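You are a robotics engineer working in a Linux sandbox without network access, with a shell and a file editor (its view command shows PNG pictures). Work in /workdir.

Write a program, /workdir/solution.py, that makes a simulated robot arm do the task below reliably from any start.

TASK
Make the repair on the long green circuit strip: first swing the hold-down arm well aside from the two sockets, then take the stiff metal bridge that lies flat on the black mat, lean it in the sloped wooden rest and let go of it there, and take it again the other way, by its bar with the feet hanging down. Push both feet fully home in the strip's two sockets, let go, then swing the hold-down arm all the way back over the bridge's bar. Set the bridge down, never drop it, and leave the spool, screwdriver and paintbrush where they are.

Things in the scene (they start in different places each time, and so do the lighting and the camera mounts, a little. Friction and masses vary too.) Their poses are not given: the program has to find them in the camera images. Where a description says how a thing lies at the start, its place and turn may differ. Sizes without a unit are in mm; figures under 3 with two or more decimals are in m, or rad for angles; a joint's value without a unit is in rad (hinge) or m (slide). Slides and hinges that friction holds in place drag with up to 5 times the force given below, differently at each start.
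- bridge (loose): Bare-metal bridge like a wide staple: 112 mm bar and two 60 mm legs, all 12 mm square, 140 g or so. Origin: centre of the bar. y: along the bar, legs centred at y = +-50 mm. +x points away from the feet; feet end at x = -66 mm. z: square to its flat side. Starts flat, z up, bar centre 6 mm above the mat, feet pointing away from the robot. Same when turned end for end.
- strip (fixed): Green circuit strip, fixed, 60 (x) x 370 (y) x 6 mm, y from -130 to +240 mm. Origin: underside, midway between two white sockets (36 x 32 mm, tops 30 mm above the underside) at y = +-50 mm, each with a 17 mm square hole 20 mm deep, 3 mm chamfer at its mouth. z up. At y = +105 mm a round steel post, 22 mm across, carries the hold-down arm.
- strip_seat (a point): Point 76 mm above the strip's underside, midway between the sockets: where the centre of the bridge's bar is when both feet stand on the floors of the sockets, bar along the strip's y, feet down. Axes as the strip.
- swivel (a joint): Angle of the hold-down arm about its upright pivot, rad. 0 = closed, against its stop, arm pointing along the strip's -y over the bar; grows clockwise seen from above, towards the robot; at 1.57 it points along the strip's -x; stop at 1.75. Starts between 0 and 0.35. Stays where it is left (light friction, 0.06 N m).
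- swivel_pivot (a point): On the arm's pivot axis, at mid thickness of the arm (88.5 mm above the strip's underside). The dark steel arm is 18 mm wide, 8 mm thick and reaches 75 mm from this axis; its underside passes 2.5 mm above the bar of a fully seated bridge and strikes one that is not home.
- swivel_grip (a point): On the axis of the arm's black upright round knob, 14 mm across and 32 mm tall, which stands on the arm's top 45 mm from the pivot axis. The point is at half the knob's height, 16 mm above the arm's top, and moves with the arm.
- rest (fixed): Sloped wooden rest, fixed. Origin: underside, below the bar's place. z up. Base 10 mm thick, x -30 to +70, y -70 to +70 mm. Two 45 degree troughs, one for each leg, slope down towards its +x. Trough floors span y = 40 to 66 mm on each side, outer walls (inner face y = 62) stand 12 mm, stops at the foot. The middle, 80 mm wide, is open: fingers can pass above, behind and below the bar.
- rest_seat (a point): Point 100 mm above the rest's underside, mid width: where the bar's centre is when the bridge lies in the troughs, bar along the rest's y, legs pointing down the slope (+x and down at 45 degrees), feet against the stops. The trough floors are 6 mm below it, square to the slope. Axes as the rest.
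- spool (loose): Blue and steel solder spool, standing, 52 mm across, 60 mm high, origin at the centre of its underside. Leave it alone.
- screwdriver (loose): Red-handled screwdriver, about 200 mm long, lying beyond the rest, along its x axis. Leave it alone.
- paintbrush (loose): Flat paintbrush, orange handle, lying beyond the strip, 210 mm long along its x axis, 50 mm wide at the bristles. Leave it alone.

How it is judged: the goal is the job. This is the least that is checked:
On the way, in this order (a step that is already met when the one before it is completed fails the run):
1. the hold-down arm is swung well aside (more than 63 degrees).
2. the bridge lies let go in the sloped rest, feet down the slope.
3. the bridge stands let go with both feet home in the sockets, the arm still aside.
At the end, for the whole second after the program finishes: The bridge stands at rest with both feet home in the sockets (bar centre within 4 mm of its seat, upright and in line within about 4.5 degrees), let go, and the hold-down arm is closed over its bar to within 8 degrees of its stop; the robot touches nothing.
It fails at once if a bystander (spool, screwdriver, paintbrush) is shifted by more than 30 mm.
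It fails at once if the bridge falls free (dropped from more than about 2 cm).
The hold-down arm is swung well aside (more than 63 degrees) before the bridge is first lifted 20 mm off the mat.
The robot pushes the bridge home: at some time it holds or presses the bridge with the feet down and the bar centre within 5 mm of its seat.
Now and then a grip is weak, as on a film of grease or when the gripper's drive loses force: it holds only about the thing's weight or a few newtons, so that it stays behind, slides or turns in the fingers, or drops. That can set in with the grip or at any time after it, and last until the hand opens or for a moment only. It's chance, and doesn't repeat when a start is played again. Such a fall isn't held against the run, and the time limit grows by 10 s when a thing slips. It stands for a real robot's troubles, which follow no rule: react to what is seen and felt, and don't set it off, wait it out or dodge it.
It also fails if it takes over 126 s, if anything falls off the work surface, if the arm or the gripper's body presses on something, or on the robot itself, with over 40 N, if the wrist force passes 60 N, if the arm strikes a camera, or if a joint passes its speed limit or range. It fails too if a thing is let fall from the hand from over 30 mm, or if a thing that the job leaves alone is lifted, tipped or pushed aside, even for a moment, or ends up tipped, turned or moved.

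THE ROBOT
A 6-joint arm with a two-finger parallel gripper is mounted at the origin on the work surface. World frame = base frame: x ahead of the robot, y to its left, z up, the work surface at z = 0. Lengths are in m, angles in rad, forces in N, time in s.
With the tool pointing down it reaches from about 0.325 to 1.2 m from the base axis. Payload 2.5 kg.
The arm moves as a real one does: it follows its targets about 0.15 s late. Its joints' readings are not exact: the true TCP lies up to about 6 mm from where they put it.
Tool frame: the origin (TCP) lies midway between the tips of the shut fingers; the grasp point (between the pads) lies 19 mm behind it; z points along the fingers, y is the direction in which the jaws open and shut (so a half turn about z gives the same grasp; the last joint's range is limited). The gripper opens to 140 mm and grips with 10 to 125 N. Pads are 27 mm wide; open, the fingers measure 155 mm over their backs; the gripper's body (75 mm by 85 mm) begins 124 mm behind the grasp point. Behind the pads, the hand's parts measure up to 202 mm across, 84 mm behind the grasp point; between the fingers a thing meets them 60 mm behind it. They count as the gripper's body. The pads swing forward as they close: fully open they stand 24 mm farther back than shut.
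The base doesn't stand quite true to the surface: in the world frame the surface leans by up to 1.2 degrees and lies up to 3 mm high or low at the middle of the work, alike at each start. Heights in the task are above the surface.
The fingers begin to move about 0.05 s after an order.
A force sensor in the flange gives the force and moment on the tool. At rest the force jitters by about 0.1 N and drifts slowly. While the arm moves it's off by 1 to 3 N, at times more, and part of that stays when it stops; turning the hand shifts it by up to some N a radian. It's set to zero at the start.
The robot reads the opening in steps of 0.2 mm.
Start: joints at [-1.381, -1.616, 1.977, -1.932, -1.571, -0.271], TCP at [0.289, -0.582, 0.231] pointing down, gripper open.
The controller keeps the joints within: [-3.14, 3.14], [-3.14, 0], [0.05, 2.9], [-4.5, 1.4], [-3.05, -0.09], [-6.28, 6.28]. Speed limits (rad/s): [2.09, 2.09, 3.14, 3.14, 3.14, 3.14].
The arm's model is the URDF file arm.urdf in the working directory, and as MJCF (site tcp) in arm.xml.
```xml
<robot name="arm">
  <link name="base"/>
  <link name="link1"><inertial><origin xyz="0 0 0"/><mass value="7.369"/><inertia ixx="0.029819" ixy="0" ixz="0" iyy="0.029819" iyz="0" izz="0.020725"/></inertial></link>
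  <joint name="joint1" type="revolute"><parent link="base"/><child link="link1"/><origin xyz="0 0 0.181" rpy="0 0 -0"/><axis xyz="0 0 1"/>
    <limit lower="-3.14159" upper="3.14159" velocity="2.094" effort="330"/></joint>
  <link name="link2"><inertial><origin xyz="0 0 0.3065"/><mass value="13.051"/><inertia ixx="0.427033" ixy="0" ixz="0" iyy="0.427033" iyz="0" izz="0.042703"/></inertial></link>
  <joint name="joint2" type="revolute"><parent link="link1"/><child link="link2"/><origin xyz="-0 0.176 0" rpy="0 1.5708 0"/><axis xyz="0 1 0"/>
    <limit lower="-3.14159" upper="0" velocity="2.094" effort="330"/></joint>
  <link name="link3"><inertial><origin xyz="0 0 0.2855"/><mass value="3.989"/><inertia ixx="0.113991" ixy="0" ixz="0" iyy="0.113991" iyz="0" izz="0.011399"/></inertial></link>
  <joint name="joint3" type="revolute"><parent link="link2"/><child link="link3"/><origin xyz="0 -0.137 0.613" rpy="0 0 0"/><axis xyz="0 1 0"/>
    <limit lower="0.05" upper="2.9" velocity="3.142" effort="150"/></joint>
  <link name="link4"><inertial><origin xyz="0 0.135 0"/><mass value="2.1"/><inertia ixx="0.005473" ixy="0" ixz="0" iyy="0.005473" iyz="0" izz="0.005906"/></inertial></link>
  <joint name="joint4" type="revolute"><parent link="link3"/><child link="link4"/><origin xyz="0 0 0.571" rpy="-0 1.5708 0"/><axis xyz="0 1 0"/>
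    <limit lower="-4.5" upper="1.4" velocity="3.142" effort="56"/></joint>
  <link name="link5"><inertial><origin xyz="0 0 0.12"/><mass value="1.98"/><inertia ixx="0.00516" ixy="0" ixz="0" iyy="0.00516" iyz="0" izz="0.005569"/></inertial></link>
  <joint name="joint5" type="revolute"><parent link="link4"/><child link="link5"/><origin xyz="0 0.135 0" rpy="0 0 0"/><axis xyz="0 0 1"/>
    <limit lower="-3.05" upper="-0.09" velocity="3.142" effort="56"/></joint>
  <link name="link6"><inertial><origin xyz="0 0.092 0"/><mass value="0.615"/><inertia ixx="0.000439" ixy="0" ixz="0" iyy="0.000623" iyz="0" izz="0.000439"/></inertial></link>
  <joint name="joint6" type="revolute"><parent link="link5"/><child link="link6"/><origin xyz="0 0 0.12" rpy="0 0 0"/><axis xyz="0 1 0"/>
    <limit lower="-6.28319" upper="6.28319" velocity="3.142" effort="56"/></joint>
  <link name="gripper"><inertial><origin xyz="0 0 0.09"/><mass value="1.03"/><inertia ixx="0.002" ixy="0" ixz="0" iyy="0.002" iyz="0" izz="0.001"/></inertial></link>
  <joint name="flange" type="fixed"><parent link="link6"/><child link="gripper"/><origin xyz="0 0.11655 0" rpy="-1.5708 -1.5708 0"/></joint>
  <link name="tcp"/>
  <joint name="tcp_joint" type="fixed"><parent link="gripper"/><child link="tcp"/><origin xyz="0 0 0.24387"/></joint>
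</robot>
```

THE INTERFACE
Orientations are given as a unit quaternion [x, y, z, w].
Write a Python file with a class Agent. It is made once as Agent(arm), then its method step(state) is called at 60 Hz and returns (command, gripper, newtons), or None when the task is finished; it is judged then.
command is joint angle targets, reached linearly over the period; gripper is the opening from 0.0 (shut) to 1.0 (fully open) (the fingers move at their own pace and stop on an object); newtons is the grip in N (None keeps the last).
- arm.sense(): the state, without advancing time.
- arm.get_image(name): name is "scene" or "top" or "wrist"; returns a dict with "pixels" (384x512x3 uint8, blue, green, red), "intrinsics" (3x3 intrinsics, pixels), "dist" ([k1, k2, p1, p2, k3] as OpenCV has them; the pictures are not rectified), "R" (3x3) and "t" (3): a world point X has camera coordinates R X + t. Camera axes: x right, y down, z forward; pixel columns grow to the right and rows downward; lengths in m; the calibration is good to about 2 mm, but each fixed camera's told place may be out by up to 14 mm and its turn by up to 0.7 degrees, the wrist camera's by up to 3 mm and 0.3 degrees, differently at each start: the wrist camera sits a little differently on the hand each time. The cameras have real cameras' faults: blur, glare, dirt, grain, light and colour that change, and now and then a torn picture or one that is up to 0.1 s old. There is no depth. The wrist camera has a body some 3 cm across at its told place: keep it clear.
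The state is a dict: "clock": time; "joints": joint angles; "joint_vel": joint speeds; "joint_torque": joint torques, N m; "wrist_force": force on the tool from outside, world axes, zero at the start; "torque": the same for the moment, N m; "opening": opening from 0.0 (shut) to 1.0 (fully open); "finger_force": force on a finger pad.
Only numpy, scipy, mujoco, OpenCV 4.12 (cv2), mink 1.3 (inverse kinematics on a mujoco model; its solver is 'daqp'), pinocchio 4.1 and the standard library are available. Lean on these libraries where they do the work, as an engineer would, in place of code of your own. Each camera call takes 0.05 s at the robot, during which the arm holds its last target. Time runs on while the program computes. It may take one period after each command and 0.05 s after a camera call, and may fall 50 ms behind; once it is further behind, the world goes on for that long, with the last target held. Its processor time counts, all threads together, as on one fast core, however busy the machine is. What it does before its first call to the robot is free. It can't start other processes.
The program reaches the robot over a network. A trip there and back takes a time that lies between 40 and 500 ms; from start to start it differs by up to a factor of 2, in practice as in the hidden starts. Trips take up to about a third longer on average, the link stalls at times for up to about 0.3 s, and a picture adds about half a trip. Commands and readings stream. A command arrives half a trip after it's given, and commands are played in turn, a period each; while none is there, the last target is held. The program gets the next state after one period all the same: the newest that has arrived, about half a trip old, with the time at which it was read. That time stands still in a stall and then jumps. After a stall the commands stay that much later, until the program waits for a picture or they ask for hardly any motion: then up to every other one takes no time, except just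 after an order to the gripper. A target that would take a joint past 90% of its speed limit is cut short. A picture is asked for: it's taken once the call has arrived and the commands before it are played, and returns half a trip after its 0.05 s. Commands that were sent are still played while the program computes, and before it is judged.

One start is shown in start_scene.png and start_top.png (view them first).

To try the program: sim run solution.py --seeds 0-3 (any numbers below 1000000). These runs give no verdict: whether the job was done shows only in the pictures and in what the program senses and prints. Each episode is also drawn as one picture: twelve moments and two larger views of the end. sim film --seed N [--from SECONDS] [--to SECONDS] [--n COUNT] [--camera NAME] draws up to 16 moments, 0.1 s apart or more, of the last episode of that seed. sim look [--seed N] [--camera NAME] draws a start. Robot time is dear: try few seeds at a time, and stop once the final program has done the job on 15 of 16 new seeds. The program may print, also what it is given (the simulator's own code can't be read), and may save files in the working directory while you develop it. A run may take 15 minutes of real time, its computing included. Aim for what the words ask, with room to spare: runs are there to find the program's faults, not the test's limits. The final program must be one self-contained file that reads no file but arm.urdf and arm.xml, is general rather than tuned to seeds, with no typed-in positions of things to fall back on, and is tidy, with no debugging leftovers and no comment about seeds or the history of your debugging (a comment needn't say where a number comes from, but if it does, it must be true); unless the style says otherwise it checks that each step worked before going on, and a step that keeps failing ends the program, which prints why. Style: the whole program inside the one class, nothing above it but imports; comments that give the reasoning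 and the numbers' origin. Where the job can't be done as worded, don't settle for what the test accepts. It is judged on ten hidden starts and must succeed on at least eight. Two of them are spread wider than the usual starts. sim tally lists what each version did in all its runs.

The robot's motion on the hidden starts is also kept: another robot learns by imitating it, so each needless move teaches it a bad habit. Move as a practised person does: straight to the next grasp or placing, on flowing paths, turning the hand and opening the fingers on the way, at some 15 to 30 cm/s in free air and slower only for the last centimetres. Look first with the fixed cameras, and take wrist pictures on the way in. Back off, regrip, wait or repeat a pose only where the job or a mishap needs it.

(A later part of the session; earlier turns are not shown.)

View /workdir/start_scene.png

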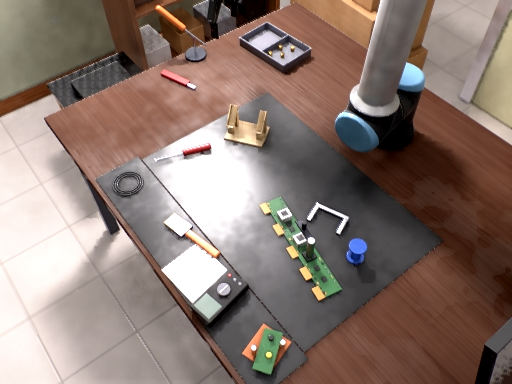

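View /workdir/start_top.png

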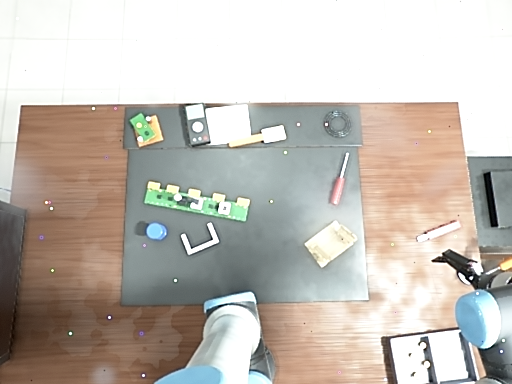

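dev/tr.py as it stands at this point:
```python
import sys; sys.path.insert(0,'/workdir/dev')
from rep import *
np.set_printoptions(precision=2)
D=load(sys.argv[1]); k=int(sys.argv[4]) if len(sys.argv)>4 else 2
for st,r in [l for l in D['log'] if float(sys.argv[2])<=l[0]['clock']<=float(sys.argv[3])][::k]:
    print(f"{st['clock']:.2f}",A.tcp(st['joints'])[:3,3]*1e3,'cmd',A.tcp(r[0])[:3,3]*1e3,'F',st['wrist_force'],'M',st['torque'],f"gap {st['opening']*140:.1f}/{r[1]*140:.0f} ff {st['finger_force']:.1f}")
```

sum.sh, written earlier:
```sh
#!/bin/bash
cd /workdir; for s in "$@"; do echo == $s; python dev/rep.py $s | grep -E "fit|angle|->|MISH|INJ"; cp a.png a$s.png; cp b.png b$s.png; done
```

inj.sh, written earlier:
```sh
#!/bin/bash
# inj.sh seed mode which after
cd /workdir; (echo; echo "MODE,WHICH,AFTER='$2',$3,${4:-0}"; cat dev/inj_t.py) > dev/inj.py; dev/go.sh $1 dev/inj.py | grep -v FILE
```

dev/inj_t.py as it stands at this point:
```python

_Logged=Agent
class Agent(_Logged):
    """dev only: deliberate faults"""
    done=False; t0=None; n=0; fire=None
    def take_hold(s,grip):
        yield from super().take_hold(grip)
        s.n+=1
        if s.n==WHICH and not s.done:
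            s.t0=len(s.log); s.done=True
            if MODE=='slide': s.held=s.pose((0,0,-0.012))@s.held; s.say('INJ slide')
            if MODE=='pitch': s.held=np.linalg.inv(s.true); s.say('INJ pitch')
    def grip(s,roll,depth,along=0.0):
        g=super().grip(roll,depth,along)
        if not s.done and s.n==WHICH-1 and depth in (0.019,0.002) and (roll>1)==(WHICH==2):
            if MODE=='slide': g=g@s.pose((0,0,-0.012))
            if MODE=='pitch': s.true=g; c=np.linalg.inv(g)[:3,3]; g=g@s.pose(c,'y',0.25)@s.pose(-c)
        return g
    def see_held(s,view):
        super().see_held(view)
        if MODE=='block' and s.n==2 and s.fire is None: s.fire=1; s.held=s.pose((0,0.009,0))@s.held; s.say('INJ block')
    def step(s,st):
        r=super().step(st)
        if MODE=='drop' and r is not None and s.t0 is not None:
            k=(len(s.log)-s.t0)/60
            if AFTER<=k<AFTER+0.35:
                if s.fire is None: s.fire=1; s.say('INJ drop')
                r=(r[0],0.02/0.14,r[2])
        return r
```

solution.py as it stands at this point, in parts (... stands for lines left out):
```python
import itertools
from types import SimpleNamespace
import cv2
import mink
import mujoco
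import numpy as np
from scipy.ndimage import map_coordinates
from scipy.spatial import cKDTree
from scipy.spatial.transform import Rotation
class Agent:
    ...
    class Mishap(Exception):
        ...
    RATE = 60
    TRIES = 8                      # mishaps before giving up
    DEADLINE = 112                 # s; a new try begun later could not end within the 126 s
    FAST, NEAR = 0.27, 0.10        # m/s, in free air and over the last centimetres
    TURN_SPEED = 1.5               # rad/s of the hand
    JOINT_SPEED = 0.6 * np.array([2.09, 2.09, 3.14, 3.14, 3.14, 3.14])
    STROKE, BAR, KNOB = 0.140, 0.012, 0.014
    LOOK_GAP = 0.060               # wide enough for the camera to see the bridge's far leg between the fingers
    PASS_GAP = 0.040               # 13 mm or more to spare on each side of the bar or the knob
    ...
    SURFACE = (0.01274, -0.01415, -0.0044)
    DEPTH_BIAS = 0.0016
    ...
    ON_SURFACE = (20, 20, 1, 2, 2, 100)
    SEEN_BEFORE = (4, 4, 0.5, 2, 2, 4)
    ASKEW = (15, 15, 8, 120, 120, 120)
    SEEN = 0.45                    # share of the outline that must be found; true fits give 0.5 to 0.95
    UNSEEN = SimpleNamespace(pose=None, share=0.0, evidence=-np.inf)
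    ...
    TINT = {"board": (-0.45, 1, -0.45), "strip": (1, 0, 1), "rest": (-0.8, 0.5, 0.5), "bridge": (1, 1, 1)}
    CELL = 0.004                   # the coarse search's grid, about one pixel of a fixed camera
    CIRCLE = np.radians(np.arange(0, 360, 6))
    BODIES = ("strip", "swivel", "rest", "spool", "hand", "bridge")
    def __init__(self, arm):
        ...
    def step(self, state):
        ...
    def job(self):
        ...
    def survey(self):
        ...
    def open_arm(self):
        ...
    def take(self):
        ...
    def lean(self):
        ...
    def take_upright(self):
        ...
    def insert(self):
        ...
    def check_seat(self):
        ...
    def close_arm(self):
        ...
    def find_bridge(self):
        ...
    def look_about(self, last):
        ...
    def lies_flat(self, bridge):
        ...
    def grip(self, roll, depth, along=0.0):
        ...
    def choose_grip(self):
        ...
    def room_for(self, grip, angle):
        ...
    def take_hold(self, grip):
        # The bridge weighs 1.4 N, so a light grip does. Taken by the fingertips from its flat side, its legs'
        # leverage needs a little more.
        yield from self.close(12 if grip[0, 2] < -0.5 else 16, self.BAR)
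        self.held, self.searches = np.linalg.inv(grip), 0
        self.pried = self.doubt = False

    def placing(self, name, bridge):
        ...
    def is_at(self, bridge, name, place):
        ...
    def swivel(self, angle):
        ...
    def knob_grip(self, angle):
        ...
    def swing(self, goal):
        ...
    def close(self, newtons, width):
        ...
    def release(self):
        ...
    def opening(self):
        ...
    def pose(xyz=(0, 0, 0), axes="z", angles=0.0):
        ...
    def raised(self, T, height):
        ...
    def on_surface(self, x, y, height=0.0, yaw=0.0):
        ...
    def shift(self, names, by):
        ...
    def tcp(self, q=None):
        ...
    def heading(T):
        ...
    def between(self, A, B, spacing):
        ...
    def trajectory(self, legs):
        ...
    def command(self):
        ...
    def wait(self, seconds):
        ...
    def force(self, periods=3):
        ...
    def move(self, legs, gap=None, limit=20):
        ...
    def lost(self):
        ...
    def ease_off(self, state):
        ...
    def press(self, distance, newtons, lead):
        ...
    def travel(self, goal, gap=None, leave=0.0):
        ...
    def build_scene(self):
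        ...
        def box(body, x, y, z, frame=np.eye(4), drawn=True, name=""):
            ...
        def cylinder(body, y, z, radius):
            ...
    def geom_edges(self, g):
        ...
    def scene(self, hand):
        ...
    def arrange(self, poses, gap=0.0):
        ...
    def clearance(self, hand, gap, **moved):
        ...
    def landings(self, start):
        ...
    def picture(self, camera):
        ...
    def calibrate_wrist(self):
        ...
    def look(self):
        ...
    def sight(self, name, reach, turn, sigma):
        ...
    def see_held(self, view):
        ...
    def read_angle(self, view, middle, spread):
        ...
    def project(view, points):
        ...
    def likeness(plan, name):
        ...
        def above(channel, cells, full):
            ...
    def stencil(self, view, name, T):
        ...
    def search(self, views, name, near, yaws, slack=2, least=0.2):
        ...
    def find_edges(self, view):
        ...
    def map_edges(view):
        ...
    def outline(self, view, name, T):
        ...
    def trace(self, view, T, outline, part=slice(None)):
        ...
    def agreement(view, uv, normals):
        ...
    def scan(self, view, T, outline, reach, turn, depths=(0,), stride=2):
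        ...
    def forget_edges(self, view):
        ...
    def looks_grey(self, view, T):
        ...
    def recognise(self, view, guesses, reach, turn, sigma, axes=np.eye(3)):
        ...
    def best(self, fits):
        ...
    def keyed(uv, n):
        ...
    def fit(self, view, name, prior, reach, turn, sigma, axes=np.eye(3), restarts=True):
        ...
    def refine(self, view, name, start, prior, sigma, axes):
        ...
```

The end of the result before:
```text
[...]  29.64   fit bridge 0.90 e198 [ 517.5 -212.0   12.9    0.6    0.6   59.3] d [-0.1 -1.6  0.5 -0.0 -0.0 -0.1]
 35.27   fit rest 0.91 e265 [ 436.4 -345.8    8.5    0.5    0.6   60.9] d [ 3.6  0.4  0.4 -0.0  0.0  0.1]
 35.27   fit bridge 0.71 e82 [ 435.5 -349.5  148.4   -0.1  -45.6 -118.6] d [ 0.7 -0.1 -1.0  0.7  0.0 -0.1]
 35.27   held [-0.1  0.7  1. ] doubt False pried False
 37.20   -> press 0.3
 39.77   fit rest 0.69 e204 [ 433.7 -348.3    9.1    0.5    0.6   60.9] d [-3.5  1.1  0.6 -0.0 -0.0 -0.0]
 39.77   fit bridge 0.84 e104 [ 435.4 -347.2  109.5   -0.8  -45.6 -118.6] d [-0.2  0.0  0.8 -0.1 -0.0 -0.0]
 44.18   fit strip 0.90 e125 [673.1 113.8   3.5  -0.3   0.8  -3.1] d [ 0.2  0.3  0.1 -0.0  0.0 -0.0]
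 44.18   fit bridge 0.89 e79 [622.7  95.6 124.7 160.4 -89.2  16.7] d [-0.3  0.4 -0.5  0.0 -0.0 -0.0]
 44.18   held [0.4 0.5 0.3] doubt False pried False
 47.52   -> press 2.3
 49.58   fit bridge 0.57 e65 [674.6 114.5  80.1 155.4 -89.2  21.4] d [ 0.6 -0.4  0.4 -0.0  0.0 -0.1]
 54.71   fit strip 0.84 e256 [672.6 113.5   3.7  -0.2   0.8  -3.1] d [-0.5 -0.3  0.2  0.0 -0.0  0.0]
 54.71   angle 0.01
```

```bash
cd /workdir && python dev/tr.py 16 18.6 20.5 4; sim film --seed 16 --from 18.5 --to 21.5 --n 12 --camera wrist
```

```text
18.60 [432.89  47.84  44.75] cmd [432.49  47.67  15.12] F [-1.18 -0.34  0.96] M [0.02 0.06 0.03] gap 50.2/45 ff 0.0
18.62 [432.85  47.81  41.87] cmd [432.43  47.67  12.56] F [-0.83  0.1   0.87] M [0.02 0.05 0.03] gap 49.5/43 ff 0.0
18.73 [432.76  47.73  32.12] cmd [432.4   47.67  11.5 ] F [-1.91 -0.37 -0.28] M [0.01 0.03 0.04] gap 47.7/42 ff 0.0
18.79 [432.66  47.72  26.7 ] cmd [432.4   47.67  11.31] F [-1.48 -0.31 -0.05] M [0.03 0.03 0.02] gap 46.3/41 ff 0.0
18.86 [432.59  47.69  21.87] cmd [432.4   47.67  11.31] F [-2.13 -0.21  0.18] M [0.02 0.03 0.02] gap 45.0/35 ff 0.0
18.92 [432.49  47.69  18.21] cmd [432.4   47.67  11.31] F [-1.98 -0.05  0.42] M [0.04 0.05 0.01] gap 43.8/25 ff 0.0
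18.96 [432.41  47.69  16.07] cmd [432.4   47.67  11.31] F [-1.8  -0.33 -0.15] M [0.03 0.05 0.02] gap 42.9/15 ff 0.0
19.05 [432.3   47.71  13.03] cmd [432.4   47.67  11.31] F [-1.89  0.18 -0.28] M [0.02 0.03 0.02] gap 41.1/5 ff 0.0
19.12 [432.31  47.69  11.99] cmd [432.4   47.67  11.31] F [-1.64  0.12  0.42] M [0.01 0.05 0.03] gap 39.1/0 ff 0.0
19.18 [432.32  47.69  11.61] cmd [432.4   47.67  11.31] F [-1.62 -0.01  0.21] M [0.02 0.04 0.03] gap 31.2/0 ff 0.0
19.25 [432.35  47.67  11.43] cmd [432.4   47.67  11.31] F [-1.72  0.21  0.47] M [0.03 0.05 0.03] gap 21.2/0 ff 0.0
19.32 [432.41  47.67  11.37] cmd [432.4   47.67  11.31] F [-4.66  1.52 11.31] M [0.41 1.11 0.04] gap 10.8/0 ff 18.4
19.38 [432.55  47.63  11.44] cmd [432.4   47.67  11.7 ] F [-1.8  -0.06  3.47] M [0.07 0.11 0.02] gap 10.8/0 ff 17.7
19.46 [432.56  47.62  11.44] cmd [432.44  47.65  13.92] F [-2.16  0.69  3.63] M [0.11 0.31 0.02] gap 10.8/0 ff 17.7
19.52 [432.55  47.62  11.43] cmd [432.52  47.62  19.31] F [-1.76  0.19  2.15] M [0.03 0.03 0.03] gap 10.8/0 ff 17.6
19.59 [432.5   47.63  11.39] cmd [432.72  46.96  27.48] F [-1.32 -0.08  0.77] M [ 0.02 -0.06  0.02] gap 11.5/0 ff 7.6
19.64 [432.49  47.64  11.38] cmd [433.57  43.24  36.21] F [-1.28 -0.17  0.66] M [ 0.   -0.08  0.02] gap 11.5/0 ff 6.1
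19.71 [432.34  47.68  11.5 ] cmd [435.59  34.18  43.69] F [-1.33 -0.21 -0.54] M [ 0.04 -0.03  0.02] gap 11.5/0 ff 5.7
19.78 [432.27  47.7   12.8 ] cmd [438.66  20.14  49.85] F [-1.    0.15 -1.1 ] M [ 0.03 -0.04  0.02] gap 11.5/0 ff 5.5
19.82 [432.22  47.7   14.54] cmd [442.18   3.69  55.37] F [-1.59  0.43 -1.64] M [ 0.04 -0.04  0.02] gap 11.5/0 ff 5.1
19.93 [432.39  47.08  22.53] cmd [445.72 -12.8   60.69] F [-2.22  0.72 -1.06] M [0.1  0.08 0.01] gap 1.6/0 ff 0.0
19.99 [433.01  44.54  29.8 ] cmd [448.48 -25.67  64.83] F [-2.58  1.39 -0.85] M [0.2  0.12 0.  ] gap 0.0/0 ff 0.0
20.06 [434.46  38.39  37.19] cmd [450.29 -34.06  67.53] F [-2.38  1.8  -0.75] M [ 0.24  0.12 -0.  ] gap 0.0/0 ff 0.0
20.12 [436.5   29.56  43.16] cmd [451.14 -37.98  68.79] F [-2.5   0.72  0.36] M [ 0.19  0.04 -0.  ] gap 0.0/0 ff 0.0
20.19 [439.95  14.48  50.23] cmd [451.2  -38.26  68.88] F [-0.56  1.39 -0.9 ] M [ 0.14 -0.12 -0.01] gap 0.0/4 ff 0.0
20.26 [443.32  -0.43  55.93] cmd [451.2  -38.26  68.88] F [ 0.24  0.05 -0.72] M [ 0.06 -0.29  0.02] gap 0.0/18 ff 0.0
20.32 [446.4  -14.16  60.79] cmd [451.2  -38.26  68.88] F [ 1.19 -0.94  0.93] M [ 0.04 -0.4   0.03] gap 0.0/33 ff 0.0
20.39 [448.74 -24.92  64.45] cmd [451.2  -38.26  68.9 ] F [ 0.47 -1.11  0.95] M [ 0.08 -0.46  0.04] gap 0.0/42 ff 0.0
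20.46 [450.24 -31.88  66.8 ] cmd [451.21 -38.26  69.58] F [ 0.93 -0.35  0.3 ] M [ 0.12 -0.49  0.04] gap 0.9/48 ff 0.0
picture: /workdir/pics/part_1_16.png
```

```bash
cd /workdir && sed -i 's/yield from self.close(12 if grip/yield from self.close(10 if grip/' solution.py && python - <<'E'
s=open('dev/inj_t.py').read()
s=s.replace("        if MODE=='block'","        if MODE=='late' and s.n==WHICH and s.fire is None: s.t1=len(s.log)\n        if MODE=='block'")
s=s.replace("        if MODE=='drop' and r is not None and s.t0 is not None:\n            k=(len(s.log)-s.t0)/60","        t0=s.t0 if MODE=='drop' else s.t1\n        if r is not None and t0 is not None:\n            k=(len(s.log)-t0)/60").replace("done=False;","done=False; t1=None;").replace("k<AFTER+0.35","k<AFTER+0.2")
open('dev/inj_t.py','w').write(s)
E
dev/inj.sh 18 late 1 0.0; dev/inj.sh 19 late 2 0.3; dev/inj.sh 20 late 2 0.55;  dev/inj.sh 21 drop 2 0.25; dev/sum.sh 18 19 20 21 | cut -c1-120
```

```text
seed 18: stopped at 17.62 s: the force at the wrist passed 60 N (17.62 s, 1.97 s of it while the program computed)
  peaks (forces smoothed over 0.04 s; joint_speed as a share of its limit): {'wrist_N': 60.45, 'joint_speed': 0.56}
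  printed:
    17.4 s, lean: the bridge slipped out of the fingers
seed 18 drawn, picture: /workdir/pics/film_66_18.png
1 run
seed 19: ran (62.21 s, 3.71 s of it while the program computed)
  peaks (forces smoothed over 0.04 s; joint_speed as a share of its limit): {'wrist_N': 33.16, 'joint_speed': 0.53}
  printed:
    26.6 s, insert: the bridge slipped out of the fingers
    32.9 s, lean: the bridge slipped out of the fingers
seed 19 drawn, picture: /workdir/pics/film_67_19.png
1 run
seed 20: stopped at 25.00 s: the force at the wrist passed 60 N (25.0 s, 2.02 s of it while the program computed)
  peaks (forces smoothed over 0.04 s; joint_speed as a share of its limit): {'wrist_N': 61.31, 'joint_speed': 0.6}
  printed:
seed 20 drawn, picture: /workdir/pics/film_68_20.png
1 run
seed 21: ran (68.23 s, 5.84 s of it while the program computed)
  peaks (forces smoothed over 0.04 s; joint_speed as a share of its limit): {'wrist_N': 24.82, 'joint_speed': 0.6}
  printed:
    24.8 s, insert: the bridge slipped out of the fingers
    32.6 s, take: the fingers found no firm hold
seed 21 drawn, picture: /workdir/pics/film_69_21.png
1 run
== 18
  1.10   fit hand 0.61 e21 [ 289.8 -581.0  231.9  180.0    0.0  -63.6] d [-0.8 -1.2 -0.7 -0.0 -0.0 -0.0]
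  6.82   fit strip 0.68 e291 [652.3 156.0   3.2  -0.4   0.7  -9.8] d [ -0.0 -12.1   0.4   0.0  -0.0  -1.8]
  6.82   angle 0.325
 12.40   fit bridge 0.87 e185 [ 483.3   94.7   12.4   -0.0   -0.8 -160.3] d [1.4 1.0 0.9 0.0 0.0 1.7]
 16.27   fit rest 0.59 e152 [ 601.2 -140.7    5.4    0.7    0.5   73.6] d [-1.4 -0.3  0.6 -0.0  0.0  1.6]
 16.27   fit bridge 0.69 e78 [ 602.1 -137.9  145.0   -1.3  -45.2 -107.7] d [ 1.1  0.4  0.6 -0.4  0.0 -0.0]
 16.27   held [ 0.4  1.1 -0.6] doubt False pried False
 16.27 INJ drop
 17.40   MISHAP in move the bridge slipped out of the fingers
 17.40   MISHAP in lean the bridge slipped out of the fingers
== 19
  1.18   fit hand 0.91 e60 [ 291.2 -580.4  229.5 -180.0   -0.0  -63.6] d [-0.7 -2.7  1.8  0.0  0.0 -0.0]
  6.80   fit strip 0.74 e300 [667.6  92.6   3.4  -0.4   0.8 -10.3] d [  7.4 -12.5   0.6   0.0   0.0  -2.3]
  6.80   angle 0.16
 12.22   fit bridge 0.87 e164 [441.5 129.1  13.0   0.2  -0.8 178.8] d [ 0.0 -4.6  1.0 -0.0 -0.0 -1.2]
 16.92   fit rest 0.68 e218 [ 489.9 -341.4    7.7    0.4    0.8   47.0] d [-1.3  3.7  0.4 -0.0  0.0 -1.0]
 16.92   fit bridge 0.83 e86 [ 494.9 -341.2  147.1   -1.0  -45.6 -132.0] d [ 0.8  0.8  0.1 -0.5 -0.1 -0.1]
 16.92   held [ 0.8  0.8 -0.1] doubt False pried False
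 18.62   -> press -0.1
 21.02   fit rest 0.74 e182 [ 486.8 -344.0    7.6    0.4    0.8   46.9] d [-4.0  0.5 -0.2  0.0  0.0 -0.0]
 21.02   fit bridge 0.89 e102 [ 487.8 -343.0  107.9   -0.5  -45.8 -132.7] d [ 0.2 -0.6  0.3  0.1 -0.0  0.0]
 25.33   fit strip 0.88 e138 [668.5  93.8   3.6  -0.4   0.8 -10.2] d [ 0.7  1.3  0.2 -0.0 -0.0  0.0]
 25.33   fit bridge 0.96 e87 [616.3  81.9 125.9 134.2 -88.9  35.6] d [ 0.7 -0.2 -0.0 -0.1 -0.1 -0.4]
 25.33   held [-0.2  0.  -0.7] doubt False pried False
 25.74 INJ drop
 26.63   MISHAP in move the bridge slipped out of the fingers
 26.63   MISHAP in insert the bridge slipped out of the fingers
 28.40   fit bridge 0.52 e132 [556.4  92.1  12.1   0.3   0.8 169.4] d [-0.7 -1.7  3.3  0.3  0.8 -0.9]
 28.40   fit bridge 0.27 e-5 [667.0 100.5 109.2 152.6 -89.1  17.2] d [ 0.0 -3.5 -0.3  0.1 -0.0  0.0]
 28.40   fit bridge 0.27 e-5 [667.3  94.5  79.6 151.3 -89.1  21.5] d [ 0.0  0.2  0.7  0.8  0.0 -0.0]
 30.37   fit bridge 0.92 e179 [557.1  92.0  11.6   0.4  -0.7 169.4] d [-0.7 -0.1  1.2 -0.0  0.0  0.0]
 32.89   MISHAP in move the bridge slipped out of the fingers
 32.89   MISHAP in travel the bridge slipped out of the fingers
 32.89   MISHAP in lean the bridge slipped out of the fingers
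 34.86   fit bridge 0.72 e193 [556.4  91.9  12.2  -0.4  -0.2 169.2] d [-0.7 -0.8  1.6 -0.4 -0.2 -1.1]
 34.86   fit bridge 0.54 e100 [555.0  82.9  47.4   0.2  -2.6 169.3] d [ -0.8 -12.9   0.1  -0.5   1.4  -2.1]
 34.86   fit bridge 0.12 e-44 [658.7  89.6  79.2 141.8 -89.1  31.2] d [-0.4  1.6 -3.9  0.9  0.0 -0.2]
 36.60   fit bridge 0.93 e183 [556.7  92.5  11.5   0.4  -0.7 169.2] d [-0.2 -0.6  1.1 -0.0  0.0 -0.0]
 41.11   fit rest 0.65 e223 [ 490.0 -341.4    7.9    0.4    0.8   47.0] d [ 3.0 -0.2  0.6 -0.0  0.0  0.1]
 41.11   fit bridge 0.76 e85 [ 489.3 -341.5  147.9   -0.9  -45.6 -133.0] d [ 0.7 -0.2  0.9 -0.4 -0.0 -0.1]
 41.11   held [-0.2  0.7 -0.9] doubt False pried False
 43.71   -> press 2.4
 46.10   fit rest 0.75 e219 [ 486.2 -344.5    8.7    0.4    0.7   47.0] d [-4.9  0.8  0.8 -0.0 -0.0 -0.1]
 46.10   fit bridge 0.85 e70 [ 487.7 -343.9  108.8   -0.4  -45.7 -132.7] d [-0.1  0.1  0.2  0.1 -0.0 -0.0]
 50.39   fit strip 0.73 e111 [668.5  94.0   3.6  -0.4   0.8 -10.2] d [-0.1  0.2  0.1 -0.0 -0.0  0.0]
 50.39   fit bridge 0.94 e87 [616.9  81.8 125.6 133.1 -88.9  36.8] d [ 0.3  0.9 -0.1 -0.1 -0.1 -0.4]
 50.39   held [ 0.9  0.1 -0.3] doubt False pried False
 53.32   -> press 1.2
 55.48   fit bridge 0.67 e84 [669.3  93.4  80.2 147.6 -89.0  22.0] d [ 0.6  1.0 -0.1 -0.2 -0.1 -0.1]
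 60.58   fit strip 0.85 e254 [667.4  92.8   3.9  -0.4   0.7 -10.3] d [-0.9 -1.4  0.2 -0.0 -0.0 -0.1]
 60.58   angle 0.01
== 20
  1.02   fit hand 0.41 e-5 [ 290.3 -582.4  232.1 -180.0    0.0  -63.6] d [ 0.7 -1.1 -0.9  0.0 -0.0 -0.0]
  5.96   fit strip 0.75 e291 [656.3 -11.5   3.5  -0.2   0.8   0.5] d [ 8.3  6.5  0.0 -0.0 -0.0  0.5]
  5.96   angle 0.115
 11.28   fit bridge 0.84 e182 [ 497.2   67.5   12.4    0.1   -0.8 -175.6] d [ 2.6 -5.2  0.9 -0.0  0.0 -1.6]
 15.17   fit rest 0.85 e137 [ 419.2 -229.7    7.2    0.7    0.4   78.4] d [-5.4  0.9 -0.6 -0.0 -0.0  0.4]
 15.17   fit bridge 0.85 e121 [ 422.1 -223.9  147.4   -1.1  -45.3 -101.4] d [ 0.9 -0.5 -0.4 -0.0 -0.1  0.0]
 15.17   held [-0.5  0.9  0.4] doubt False pried False
 17.04   -> press 0.9
 19.38   fit rest 0.69 e165 [ 417.3 -230.3    8.7    0.7    0.4   78.5] d [-1.0  1.8  1.5 -0.0 -0.0  0.1]
 19.38   fit bridge 0.95 e102 [ 419.5 -229.8  108.4   -0.8  -45.4 -100.8] d [-0.4  0.9  0.1  0.2 -0.0 -0.0]
 23.35   fit strip 0.91 e137 [656.1 -10.9   3.7  -0.3   0.8   0.5] d [-0.2  0.6  0.1 -0.0 -0.0  0.0]
 23.35   fit bridge 0.87 e80 [607.4 -31.9 124.6 149.2 -89.1  31.6] d [-0.6  0.1 -0.2  0.0 -0.1 -0.2]
 23.35   held [0.1 0.2 0.6] doubt False pried False
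 24.03 INJ drop
== 21
  1.18   fit hand 0.75 e39 [ 290.5 -583.9  231.3  179.9    0.0  -63.7] d [ 2.2 -0.6 -0.1 -0.1 -0.0  0.1]
  6.88   fit strip 0.63 e237 [629.0 168.4   3.4  -0.4   0.8  -9.3] d [ 0.1 -7.7  0.3  0.0 -0.0 -1.3]
  6.88   angle 0.37
 12.49   fit bridge 0.80 e171 [474.5  38.2  12.6   0.3  -0.8 172.9] d [ 2.7 -1.5  0.8 -0.0 -0.0 -1.1]
 16.77   fit rest 0.92 e267 [ 392.9 -324.2    8.8    0.3    0.8   40.9] d [-0.1  2.2  0.2  0.0  0.0 -1.1]
 16.77   fit bridge 0.65 e89 [ 395.3 -324.2  147.7   -1.1  -45.7 -137.6] d [ 0.0 -0.7 -0.6 -0.5 -0.0  0.1]
 16.77   held [-0.7  0.   0.6] doubt False pried False
 19.79   -> press 3.7
 22.21   fit rest 0.55 e124 [ 389.1 -327.5   10.6    0.3    0.8   40.9] d [-5.1  0.0  1.7  0.0  0.0 -0.0]
 22.21   fit bridge 0.72 e70 [ 390.3 -327.1  110.3   -0.4  -45.8 -138.8] d [ 0.0 -0.1 -0.4  0.1  0.0 -0.0]
 23.89 INJ drop
 24.80   MISHAP in move the bridge slipped out of the fingers
 24.80   MISHAP in travel the bridge slipped out of the fingers
 24.80   MISHAP in insert the bridge slipped out of the fingers
 26.64   fit bridge 0.28 e25 [ 393.4 -323.9  110.7   -0.9  -45.2 -138.6] d [-0.9 -1.1  1.1 -0.3  0.6  0.1]
 26.64   fit bridge 0.30 e-9 [ 598.6 -412.6   14.3   -0.1    0.0   22.0] d [-0.6 -0.5 -0.0 -0.1  0.0  0.3]
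 26.64   fit bridge 0.57 e31 [ 396.5 -322.0   68.6  -10.2  -45.0 -132.4] d [-1.7  0.3  1.6  3.7  0.5 -1.7]
 26.64   fit bridge 0.11 e2 [ 392.7 -327.6   70.9  -19.1  -39.3 -128.3] d [ 3.2  1.3 -1.4 -0.3  4.2  1.6]
 26.64   fit bridge 0.06 e0 [ 391.8 -327.7   69.8  -16.4  -44.4 -128.6] d [ 3.1  1.2 -2.6  1.0  0.5  0.8]
 26.64   fit bridge 0.37 e38 [ 393.2 -329.7   88.9  -17.1  -56.8 -125.5] d [ 5.7  5.1 -3.4  1.2 -1.4 -0.6]
 26.64   fit bridge 0.00 e-inf [ 386.4 -317.4   26.0   -0.2   -0.9 -145.6] d [-0.0 -0.0  0.0 -0.0  0.0  0.0]
 26.64   fit bridge 0.69 e59 [ 386.0 -331.1   83.3    3.3  -26.4 -140.6] d [ 4.1  6.5 -2.2  0.5  3.8  3.0]
 29.98   fit bridge 0.82 e125 [ 392.7 -341.2   81.3    2.5  -27.1 -139.1] d [ 0.2 11.9 -3.0 -0.1 -0.6  1.4]
 32.58   MISHAP in close the fingers found no firm hold
 32.58   MISHAP in take_hold the fingers found no firm hold
 32.58   MISHAP in take the fingers found no firm hold
 37.90   fit bridge 0.73 e165 [ 351.2 -408.3   17.0    0.4    0.6   71.2] d [-0.0  0.0  2.3  0.4  0.6 -0.8]
 37.90   fit bridge 0.73 e166 [ 351.2 -408.3   17.2    0.3    0.5   71.2] d [-0.6  1.4  1.8  0.3  0.5  1.5]
 40.90   fit bridge 0.85 e190 [ 352.6 -409.9   16.2    0.7    0.5   71.2] d [-1.1 -1.8  0.7 -0.0 -0.0 -0.0]
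 46.42   fit rest 0.95 e287 [ 393.1 -324.2    9.0    0.3    0.8   41.0] d [5.2 2.0 0.4 0.0 0.0 0.1]
 46.42   fit bridge 0.73 e105 [ 391.7 -328.3  149.2   -1.3  -45.9 -138.6] d [-0.0 -0.2  0.2 -0.7 -0.1  0.1]
 46.42   held [-0.2 -0.  -0.2] doubt False pried False
 49.27   -> press 3.2
 51.64   fit rest 0.54 e120 [ 389.1 -327.5   10.6    0.3    0.8   41.0] d [-5.2  0.2  1.5  0.0  0.0 -0.0]
 51.64   fit bridge 0.74 e70 [ 390.3 -327.2  110.2   -0.3  -45.8 -138.7] d [ 0.0 -0.0 -0.5  0.1  0.0 -0.0]
 56.36   fit strip 0.69 e117 [629.3 169.0   3.5  -0.4   0.8  -9.3] d [ 0.1  0.6  0.1 -0.0 -0.0  0.0]
 56.36   fit bridge 0.80 e76 [578.2 156.3 123.1 157.1 -89.2  13.8] d [-2.1  0.0  0.4  0.1 -0.0  0.1]
 56.36   held [ 0.  -0.4  2.1] doubt False pried False
 59.49   -> press 2.5
 61.58   fit bridge 0.76 e92 [631.0 168.6  79.6 148.2 -89.0  22.6] d [ 0.2  0.7  0.8  0.1 -0.1 -0.2]
 66.58   fit strip 0.79 e225 [628.8 168.1   3.5  -0.4   0.7  -9.3] d [-0.3 -1.0  0.1 -0.0 -0.0 -0.1]
 66.58   angle 0.01
```

```bash
cd /workdir && python dev/tr.py 18 16.3 17.7 3; python dev/tr.py 20 24.0 25.1 3; python dev/tr.py 19 32.0 32.8 4; sim film --seed 21 --from 24 --to 35 --n 12
```

```text
16.58 [ 602.16 -140.2   143.28] cmd [ 602.26 -140.25  143.42] F [-0.94 -4.2   0.91] M [ 1.93 -0.61  0.06] gap 10.8/0 ff 17.3
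16.63 [ 602.16 -140.2   143.3 ] cmd [ 602.25 -140.26  143.17] F [-1.03 -4.07  1.08] M [ 1.93 -0.6   0.05] gap 10.8/0 ff 17.3
16.68 [ 602.16 -140.2   143.29] cmd [ 602.25 -140.3   142.22] F [-0.84 -4.24  0.78] M [ 1.93 -0.61  0.06] gap 10.8/0 ff 17.3
16.73 [ 602.16 -140.2   143.29] cmd [ 602.24 -140.4   140.12] F [-0.85 -4.36  1.03] M [ 1.93 -0.61  0.06] gap 10.8/0 ff 17.3
16.74 [ 602.16 -140.2   143.29] cmd [ 602.22 -140.55  136.76] F [-0.91 -4.19  0.83] M [ 1.92 -0.61  0.06] gap 10.8/0 ff 17.3
16.83 [ 602.15 -140.2   143.29] cmd [ 602.16 -140.73  132.49] F [-0.99 -4.31  0.97] M [ 1.93 -0.61  0.06] gap 10.8/0 ff 17.3
16.88 [ 602.17 -140.22  143.31] cmd [ 602.08 -140.91  127.96] F [-0.64 -4.39  2.35] M [ 1.58 -0.5   0.06] gap 16.7/0 ff 0.0
16.93 [ 602.16 -140.19  143.24] cmd [ 602.   -141.04  123.76] F [-0.92 -4.88  1.55] M [ 1.75 -0.56  0.08] gap 19.9/0 ff 0.5
16.98 [ 602.19 -140.21  143.11] cmd [ 601.94 -141.12  120.05] F [-1.27 -3.99  2.1 ] M [ 1.62 -0.48  0.05] gap 19.9/0 ff 0.0
17.02 [ 602.26 -140.26  142.77] cmd [ 601.92 -141.15  116.76] F [-1.06 -4.1   3.21] M [ 1.55 -0.48  0.08] gap 19.9/0 ff 0.0
17.07 [ 602.39 -140.36  141.78] cmd [ 601.91 -141.15  113.73] F [-0.54 -4.27  3.03] M [ 1.53 -0.48  0.08] gap 16.0/0 ff 0.0
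17.12 [ 602.47 -140.45  139.84] cmd [ 601.91 -141.15  111.  ] F [-0.34 -4.29  3.27] M [ 1.53 -0.47  0.08] gap 3.8/0 ff 0.0
17.18 [ 602.44 -140.61  136.37] cmd [ 601.9  -141.15  109.06] F [-0.54 -4.37  3.28] M [ 1.55 -0.48  0.08] gap 0.0/0 ff 0.0
17.23 [ 602.33 -140.72  133.28] cmd [ 601.9  -141.15  107.93] F [-0.35 -4.18  3.04] M [ 1.58 -0.47  0.07] gap 0.0/0 ff 0.0
17.28 [ 602.19 -140.87  128.7 ] cmd [ 601.89 -141.15  107.33] F [-0.87 -4.87  2.79] M [ 1.61 -0.45  0.07] gap 0.0/0 ff 0.0
17.32 [ 602.1  -140.94  126.1 ] cmd [ 601.89 -141.15  107.08] F [-0.91 -4.78  3.12] M [ 1.63 -0.44  0.05] gap 0.0/0 ff 0.0
17.38 [ 601.99 -141.04  121.25] cmd [ 601.89 -141.15  107.01] F [-0.15 -4.55  2.45] M [ 1.66 -0.44  0.06] gap 0.0/0 ff 0.0
17.42 [ 601.89 -141.06  119.09] cmd [ 601.89 -141.15  107.01] F [-0.25 -4.46  2.89] M [ 1.64 -0.44  0.05] gap 0.0/7 ff 0.0
17.48 [ 601.86 -141.1   115.73] cmd [ 601.89 -141.15  107.01] F [-0.32 -4.5   2.23] M [ 1.62 -0.44  0.07] gap 0.0/18 ff 0.0
24.00 [607.82 -31.38 106.17] cmd [651.93 -12.67 100.59] F [ 2.63 -0.35 -1.09] M [ 0.01 -0.04 -0.02] gap 11.5/0 ff 10.4
24.05 [608.11 -31.25 106.14] cmd [655.07 -11.3   98.61] F [ 2.85 -0.48 -1.02] M [-0.01 -0.   -0.02] gap 11.5/0 ff 10.4
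24.11 [609.22 -30.75 106.03] cmd [656.6  -10.64  96.1 ] F [ 2.3  -0.83 -0.91] M [-0.04  0.06 -0.02] gap 11.5/0 ff 10.4
24.15 [610.86 -30.08 105.88] cmd [657.06 -10.44  93.26] F [ 2.52 -0.48 -1.11] M [-0.05  0.07 -0.01] gap 11.5/0 ff 10.4
24.20 [614.04 -28.76 105.56] cmd [657.1  -10.42  90.37] F [ 2.22  0.49 -1.25] M [-0.04  0.07 -0.02] gap 11.5/0 ff 10.4
24.26 [619.33 -26.57 105.09] cmd [657.1  -10.42  87.71] F [ 2.12 -0.27 -1.01] M [-0.03  0.03 -0.02] gap 11.5/0 ff 10.4
24.30 [623.93 -24.66 104.69] cmd [657.1  -10.42  85.39] F [ 2.68 -0.02 -1.61] M [-0.01  0.01 -0.02] gap 11.5/0 ff 10.4
24.35 [629.97 -22.15 104.11] cmd [657.1  -10.42  83.45] F [ 2.73 -0.05 -1.36] M [-0.   -0.04 -0.03] gap 11.5/0 ff 10.4
24.40 [636.22 -19.51 103.41] cmd [657.1  -10.42  81.79] F [ 3.28 -0.13 -0.99] M [ 0.02 -0.1  -0.02] gap 11.5/0 ff 10.4
24.46 [643.05 -16.62 102.32] cmd [657.1  -10.42  80.26] F [ 3.93  0.51 -0.81] M [ 0.05 -0.17 -0.01] gap 11.5/0 ff 10.4
24.50 [647.26 -14.85 101.27] cmd [657.1  -10.42  78.76] F [3.28 0.83 0.51] M [ 0.05 -0.19 -0.02] gap 18.5/0 ff 0.0
24.56 [651.72 -12.96  99.28] cmd [657.1  -10.41  77.27] F [3.   0.49 0.23] M [ 0.07 -0.11 -0.02] gap 19.9/0 ff 0.0
24.58 [653.1  -12.37  98.32] cmd [657.09 -10.41  75.77] F [3.37 0.13 0.8 ] M [ 0.06 -0.17 -0.02] gap 19.9/0 ff 0.0
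24.63 [654.97 -11.52  95.89] cmd [657.09 -10.41  74.27] F [3.37 0.43 0.22] M [ 0.02 -0.18 -0.02] gap 19.9/0 ff 0.0
24.69 [656.13 -10.97  92.82] cmd [657.1  -10.42  72.76] F [4.56 0.64 1.41] M [ 0.04 -0.42 -0.02] gap 14.0/0 ff 0.2
24.76 [658.3  -10.98  90.8 ] cmd [655.91 -11.11  80.94] F [ 7.35  3.59 32.67] M [ 1.17 -1.32  0.03] gap 12.0/0 ff 17.7
24.81 [660.02 -11.07  89.86] cmd [653.85 -12.07  93.97] F [10.24  5.86 43.53] M [ 2.02 -2.57  0.04] gap 12.0/0 ff 22.2
24.85 [661.08 -11.16  89.01] cmd [653.1  -12.37  98.32] F [13.49  6.28 47.27] M [ 2.07 -3.37  0.04] gap 12.0/0 ff 24.9
32.01 [557.2   92.01   9.81] cmd [557.05  92.02  10.34] F [0.67 0.05 2.3 ] M [ 0.03  0.14 -0.02] gap 10.8/0 ff 17.6
32.07 [557.2   92.01   9.8 ] cmd [557.09  92.02  13.28] F [0.43 0.07 3.6 ] M [ 0.07  0.27 -0.02] gap 10.8/0 ff 17.7
32.17 [557.19  92.01   9.77] cmd [557.14  91.97  19.51] F [ 1.06 -0.28  2.09] M [ 0.04  0.02 -0.01] gap 10.8/0 ff 17.6
32.23 [557.18  92.01   9.75] cmd [557.    90.78  27.99] F [ 0.94 -0.22 -0.09] M [ 0.02 -0.07 -0.01] gap 11.3/0 ff 10.3
32.30 [557.16  92.01   9.72] cmd [556.26  85.64  36.15] F [ 1.25 -0.1   0.85] M [ 0.01 -0.14 -0.02] gap 11.5/0 ff 8.5
32.36 [557.16  92.     9.73] cmd [554.67  74.77  42.44] F [ 1.4  -0.13  0.57] M [ 0.01 -0.17 -0.01] gap 11.5/0 ff 8.4
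32.42 [557.02  92.03   9.84] cmd [552.3   59.34  47.23] F [ 1.12 -0.51 -0.76] M [ 0.02 -0.1  -0.01] gap 11.5/0 ff 8.3
32.51 [556.85  92.03  11.69] cmd [549.57  42.21  51.49] F [ 0.73 -0.41 -1.85] M [-0.   -0.1  -0.01] gap 11.5/0 ff 7.9
32.57 [556.8   91.99  14.93] cmd [546.81  24.94  55.7 ] F [ 0.74 -0.26 -2.26] M [ 0.02 -0.08 -0.02] gap 11.5/0 ff 6.7
32.65 [556.72  90.98  22.58] cmd [544.09   7.96  59.85] F [ 0.74  0.62 -0.66] M [ 0.14 -0.01 -0.02] gap 0.5/0 ff 0.0
32.70 [556.49  88.76  28.02] cmd [541.96  -5.29  63.08] F [ 0.15  0.68 -0.91] M [ 0.22  0.   -0.02] gap 0.0/0 ff 0.0
32.77 [555.7   82.38  35.01] cmd [540.57 -13.92  65.19] F [0.29 1.68 0.51] M [ 0.25 -0.02 -0.02] gap 0.0/0 ff 0.0
picture: /workdir/pics/part_2_21.png
```

View /workdir/a21.png

```bash
cd /workdir && python dev/tr.py 21 30.4 32.8 6
```

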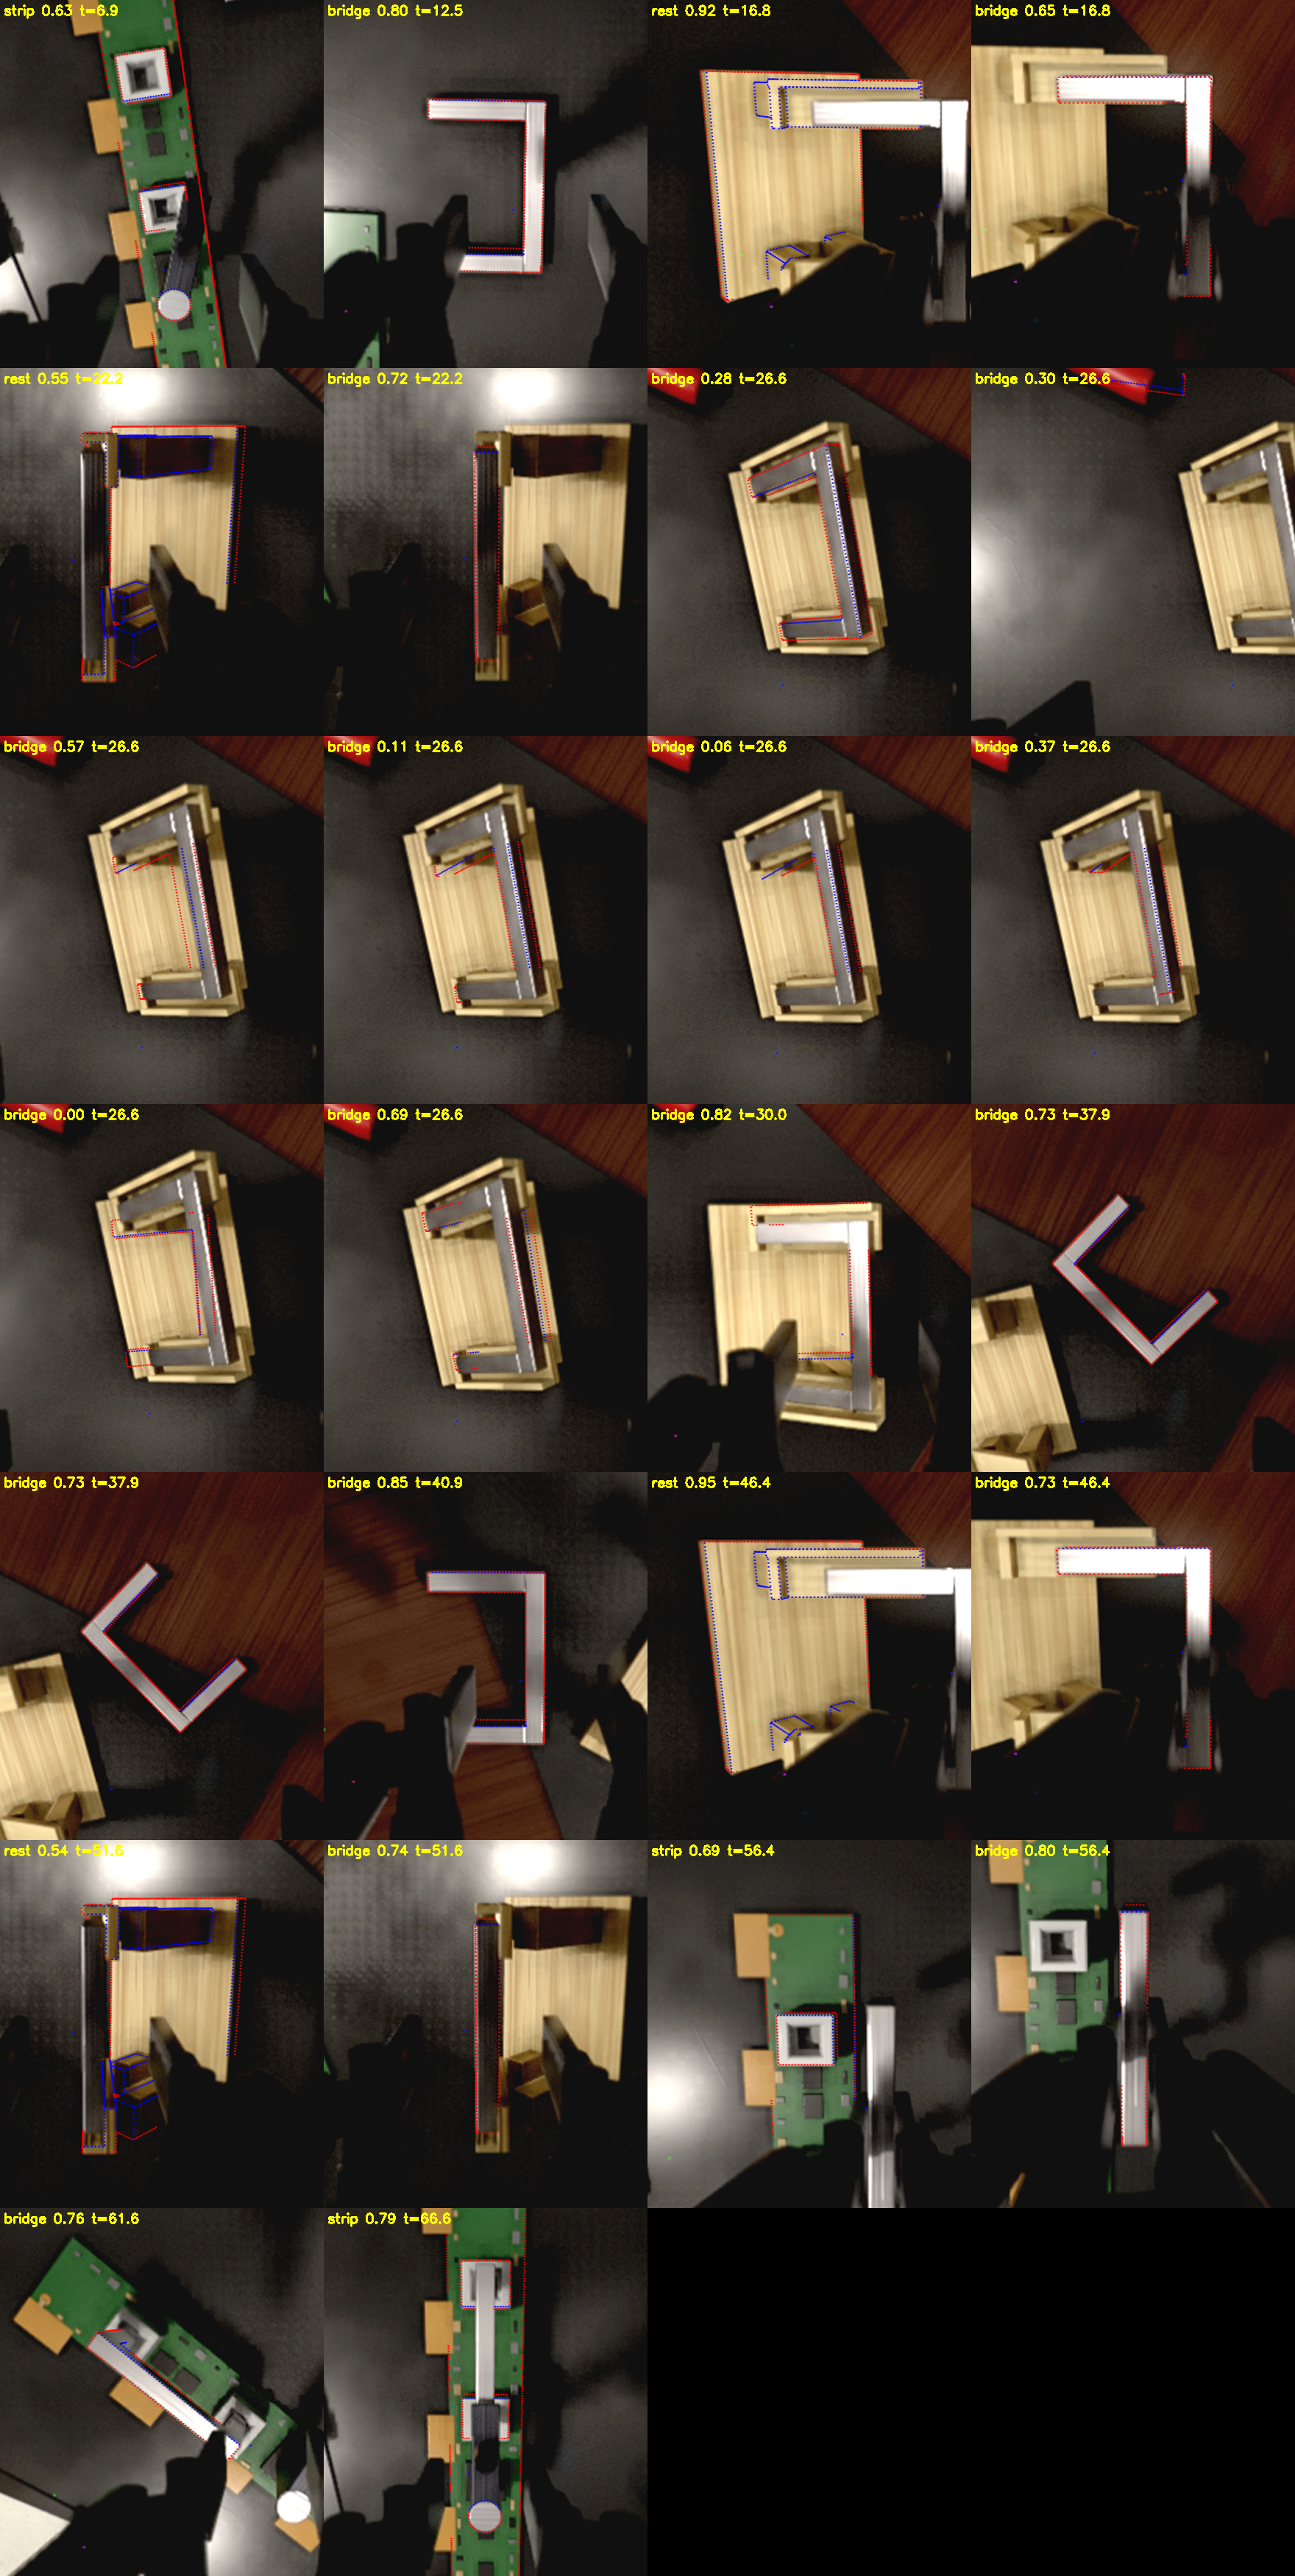

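```text
30.40 [ 406.85 -308.98  144.06] cmd [ 398.01 -318.5   118.39] F [-1.73 -0.22 -0.48] M [ 0.76 -0.75  0.05] gap 59.9/53 ff 0.0
30.50 [ 406.77 -309.12  143.9 ] cmd [ 393.68 -322.97  106.17] F [-1.11 -0.21  0.28] M [ 0.78 -0.74  0.04] gap 58.3/51 ff 0.0
30.57 [ 406.53 -309.53  142.96] cmd [ 390.45 -326.26   97.15] F [-1.1  -0.26  0.71] M [ 0.77 -0.74  0.04] gap 57.0/49 ff 0.0
30.70 [ 404.07 -312.52  135.28] cmd [ 388.11 -328.71   90.55] F [-0.71 -0.88  0.71] M [ 0.77 -0.75  0.04] gap 54.5/47 ff 0.0
30.79 [ 400.7  -316.1   125.51] cmd [ 385.98 -330.94   84.54] F [-1.06 -0.56 -0.06] M [ 0.78 -0.76  0.03] gap 52.7/45 ff 0.0
30.88 [ 397.15 -319.67  115.5 ] cmd [ 384.48 -332.48   80.38] F [-1.22 -0.88 -0.17] M [ 0.79 -0.75  0.04] gap 51.1/43 ff 0.0
30.99 [ 392.65 -324.04  103.12] cmd [ 384.01 -332.95   79.09] F [-1.62 -0.71 -1.02] M [ 0.78 -0.75  0.04] gap 48.6/41 ff 0.0
31.07 [ 390.25 -326.55   96.41] cmd [ 383.99 -332.98   79.03] F [-1.34 -0.86 -0.03] M [ 0.81 -0.75  0.03] gap 47.0/35 ff 0.0
31.18 [ 387.88 -328.96   89.83] cmd [ 383.99 -332.98   79.03] F [-1.07 -0.41 -0.31] M [ 0.79 -0.76  0.03] gap 45.2/20 ff 0.0
31.30 [ 385.49 -331.34   83.25] cmd [ 383.99 -332.98   79.03] F [-0.97 -0.51 -0.47] M [ 0.78 -0.76  0.03] gap 42.7/5 ff 0.0
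31.38 [ 384.55 -332.23   80.71] cmd [ 383.99 -332.98   79.03] F [-1.54 -0.59 -0.44] M [ 0.79 -0.75  0.05] gap 41.1/0 ff 0.0
31.49 [ 384.1  -332.75   79.44] cmd [ 383.99 -332.98   79.03] F [-1.49  0.04 -0.6 ] M [ 0.78 -0.76  0.05] gap 32.3/0 ff 0.0
31.59 [ 383.97 -332.95   79.16] cmd [ 383.99 -332.98   79.03] F [-12.47  -7.13  11.18] M [-2.58  3.79 -0.46] gap 17.4/0 ff 8.5
31.70 [ 383.26 -334.02   79.92] cmd [ 383.99 -332.98   79.03] F [-19.69  -7.88  15.15] M [-2.97  6.33 -1.32] gap 14.0/0 ff 15.6
31.77 [ 383.25 -334.03   79.92] cmd [ 383.99 -332.98   79.03] F [-19.47  -7.38  14.79] M [-2.92  6.27 -1.32] gap 14.0/0 ff 15.5
31.88 [ 383.24 -334.04   79.92] cmd [ 383.99 -332.98   79.03] F [-19.18  -7.51  15.05] M [-2.9   6.24 -1.32] gap 14.0/0 ff 15.5
32.00 [ 383.24 -334.04   79.91] cmd [ 383.99 -332.98   79.03] F [-19.45  -7.48  14.89] M [-2.89  6.25 -1.32] gap 14.0/0 ff 15.5
32.10 [ 383.25 -334.04   79.91] cmd [ 383.99 -332.98   79.03] F [-19.4   -7.63  15.07] M [-2.89  6.25 -1.32] gap 14.0/0 ff 15.5
32.19 [ 383.24 -334.04   79.91] cmd [ 383.99 -332.98   79.03] F [-19.38  -7.52  14.92] M [-2.89  6.25 -1.32] gap 14.0/0 ff 15.5
32.28 [ 383.25 -334.04   79.91] cmd [ 383.99 -332.98   79.03] F [-19.35  -7.3   14.88] M [-2.89  6.24 -1.32] gap 14.0/0 ff 15.5
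32.38 [ 383.24 -334.04   79.91] cmd [ 383.99 -332.98   79.03] F [-19.36  -7.66  14.91] M [-2.89  6.25 -1.32] gap 14.0/0 ff 15.5
32.50 [ 383.24 -334.05   79.92] cmd [ 383.99 -332.98   79.03] F [-19.47  -7.28  15.13] M [-2.89  6.25 -1.32] gap 14.0/0 ff 15.5
32.60 [ 383.24 -334.04   79.91] cmd [ 383.99 -332.98   79.03] F [-19.14  -7.11  14.73] M [-2.89  6.25 -1.33] gap 14.0/16 ff 15.5
32.67 [ 383.24 -334.04   79.91] cmd [ 383.99 -332.98   79.03] F [-19.5   -7.42  15.09] M [-2.89  6.25 -1.33] gap 14.0/31 ff 15.5
32.79 [ 383.25 -334.04   79.91] cmd [ 383.99 -332.98   79.05] F [-19.22  -7.61  14.9 ] M [-2.89  6.25 -1.32] gap 14.0/40 ff 15.5
```

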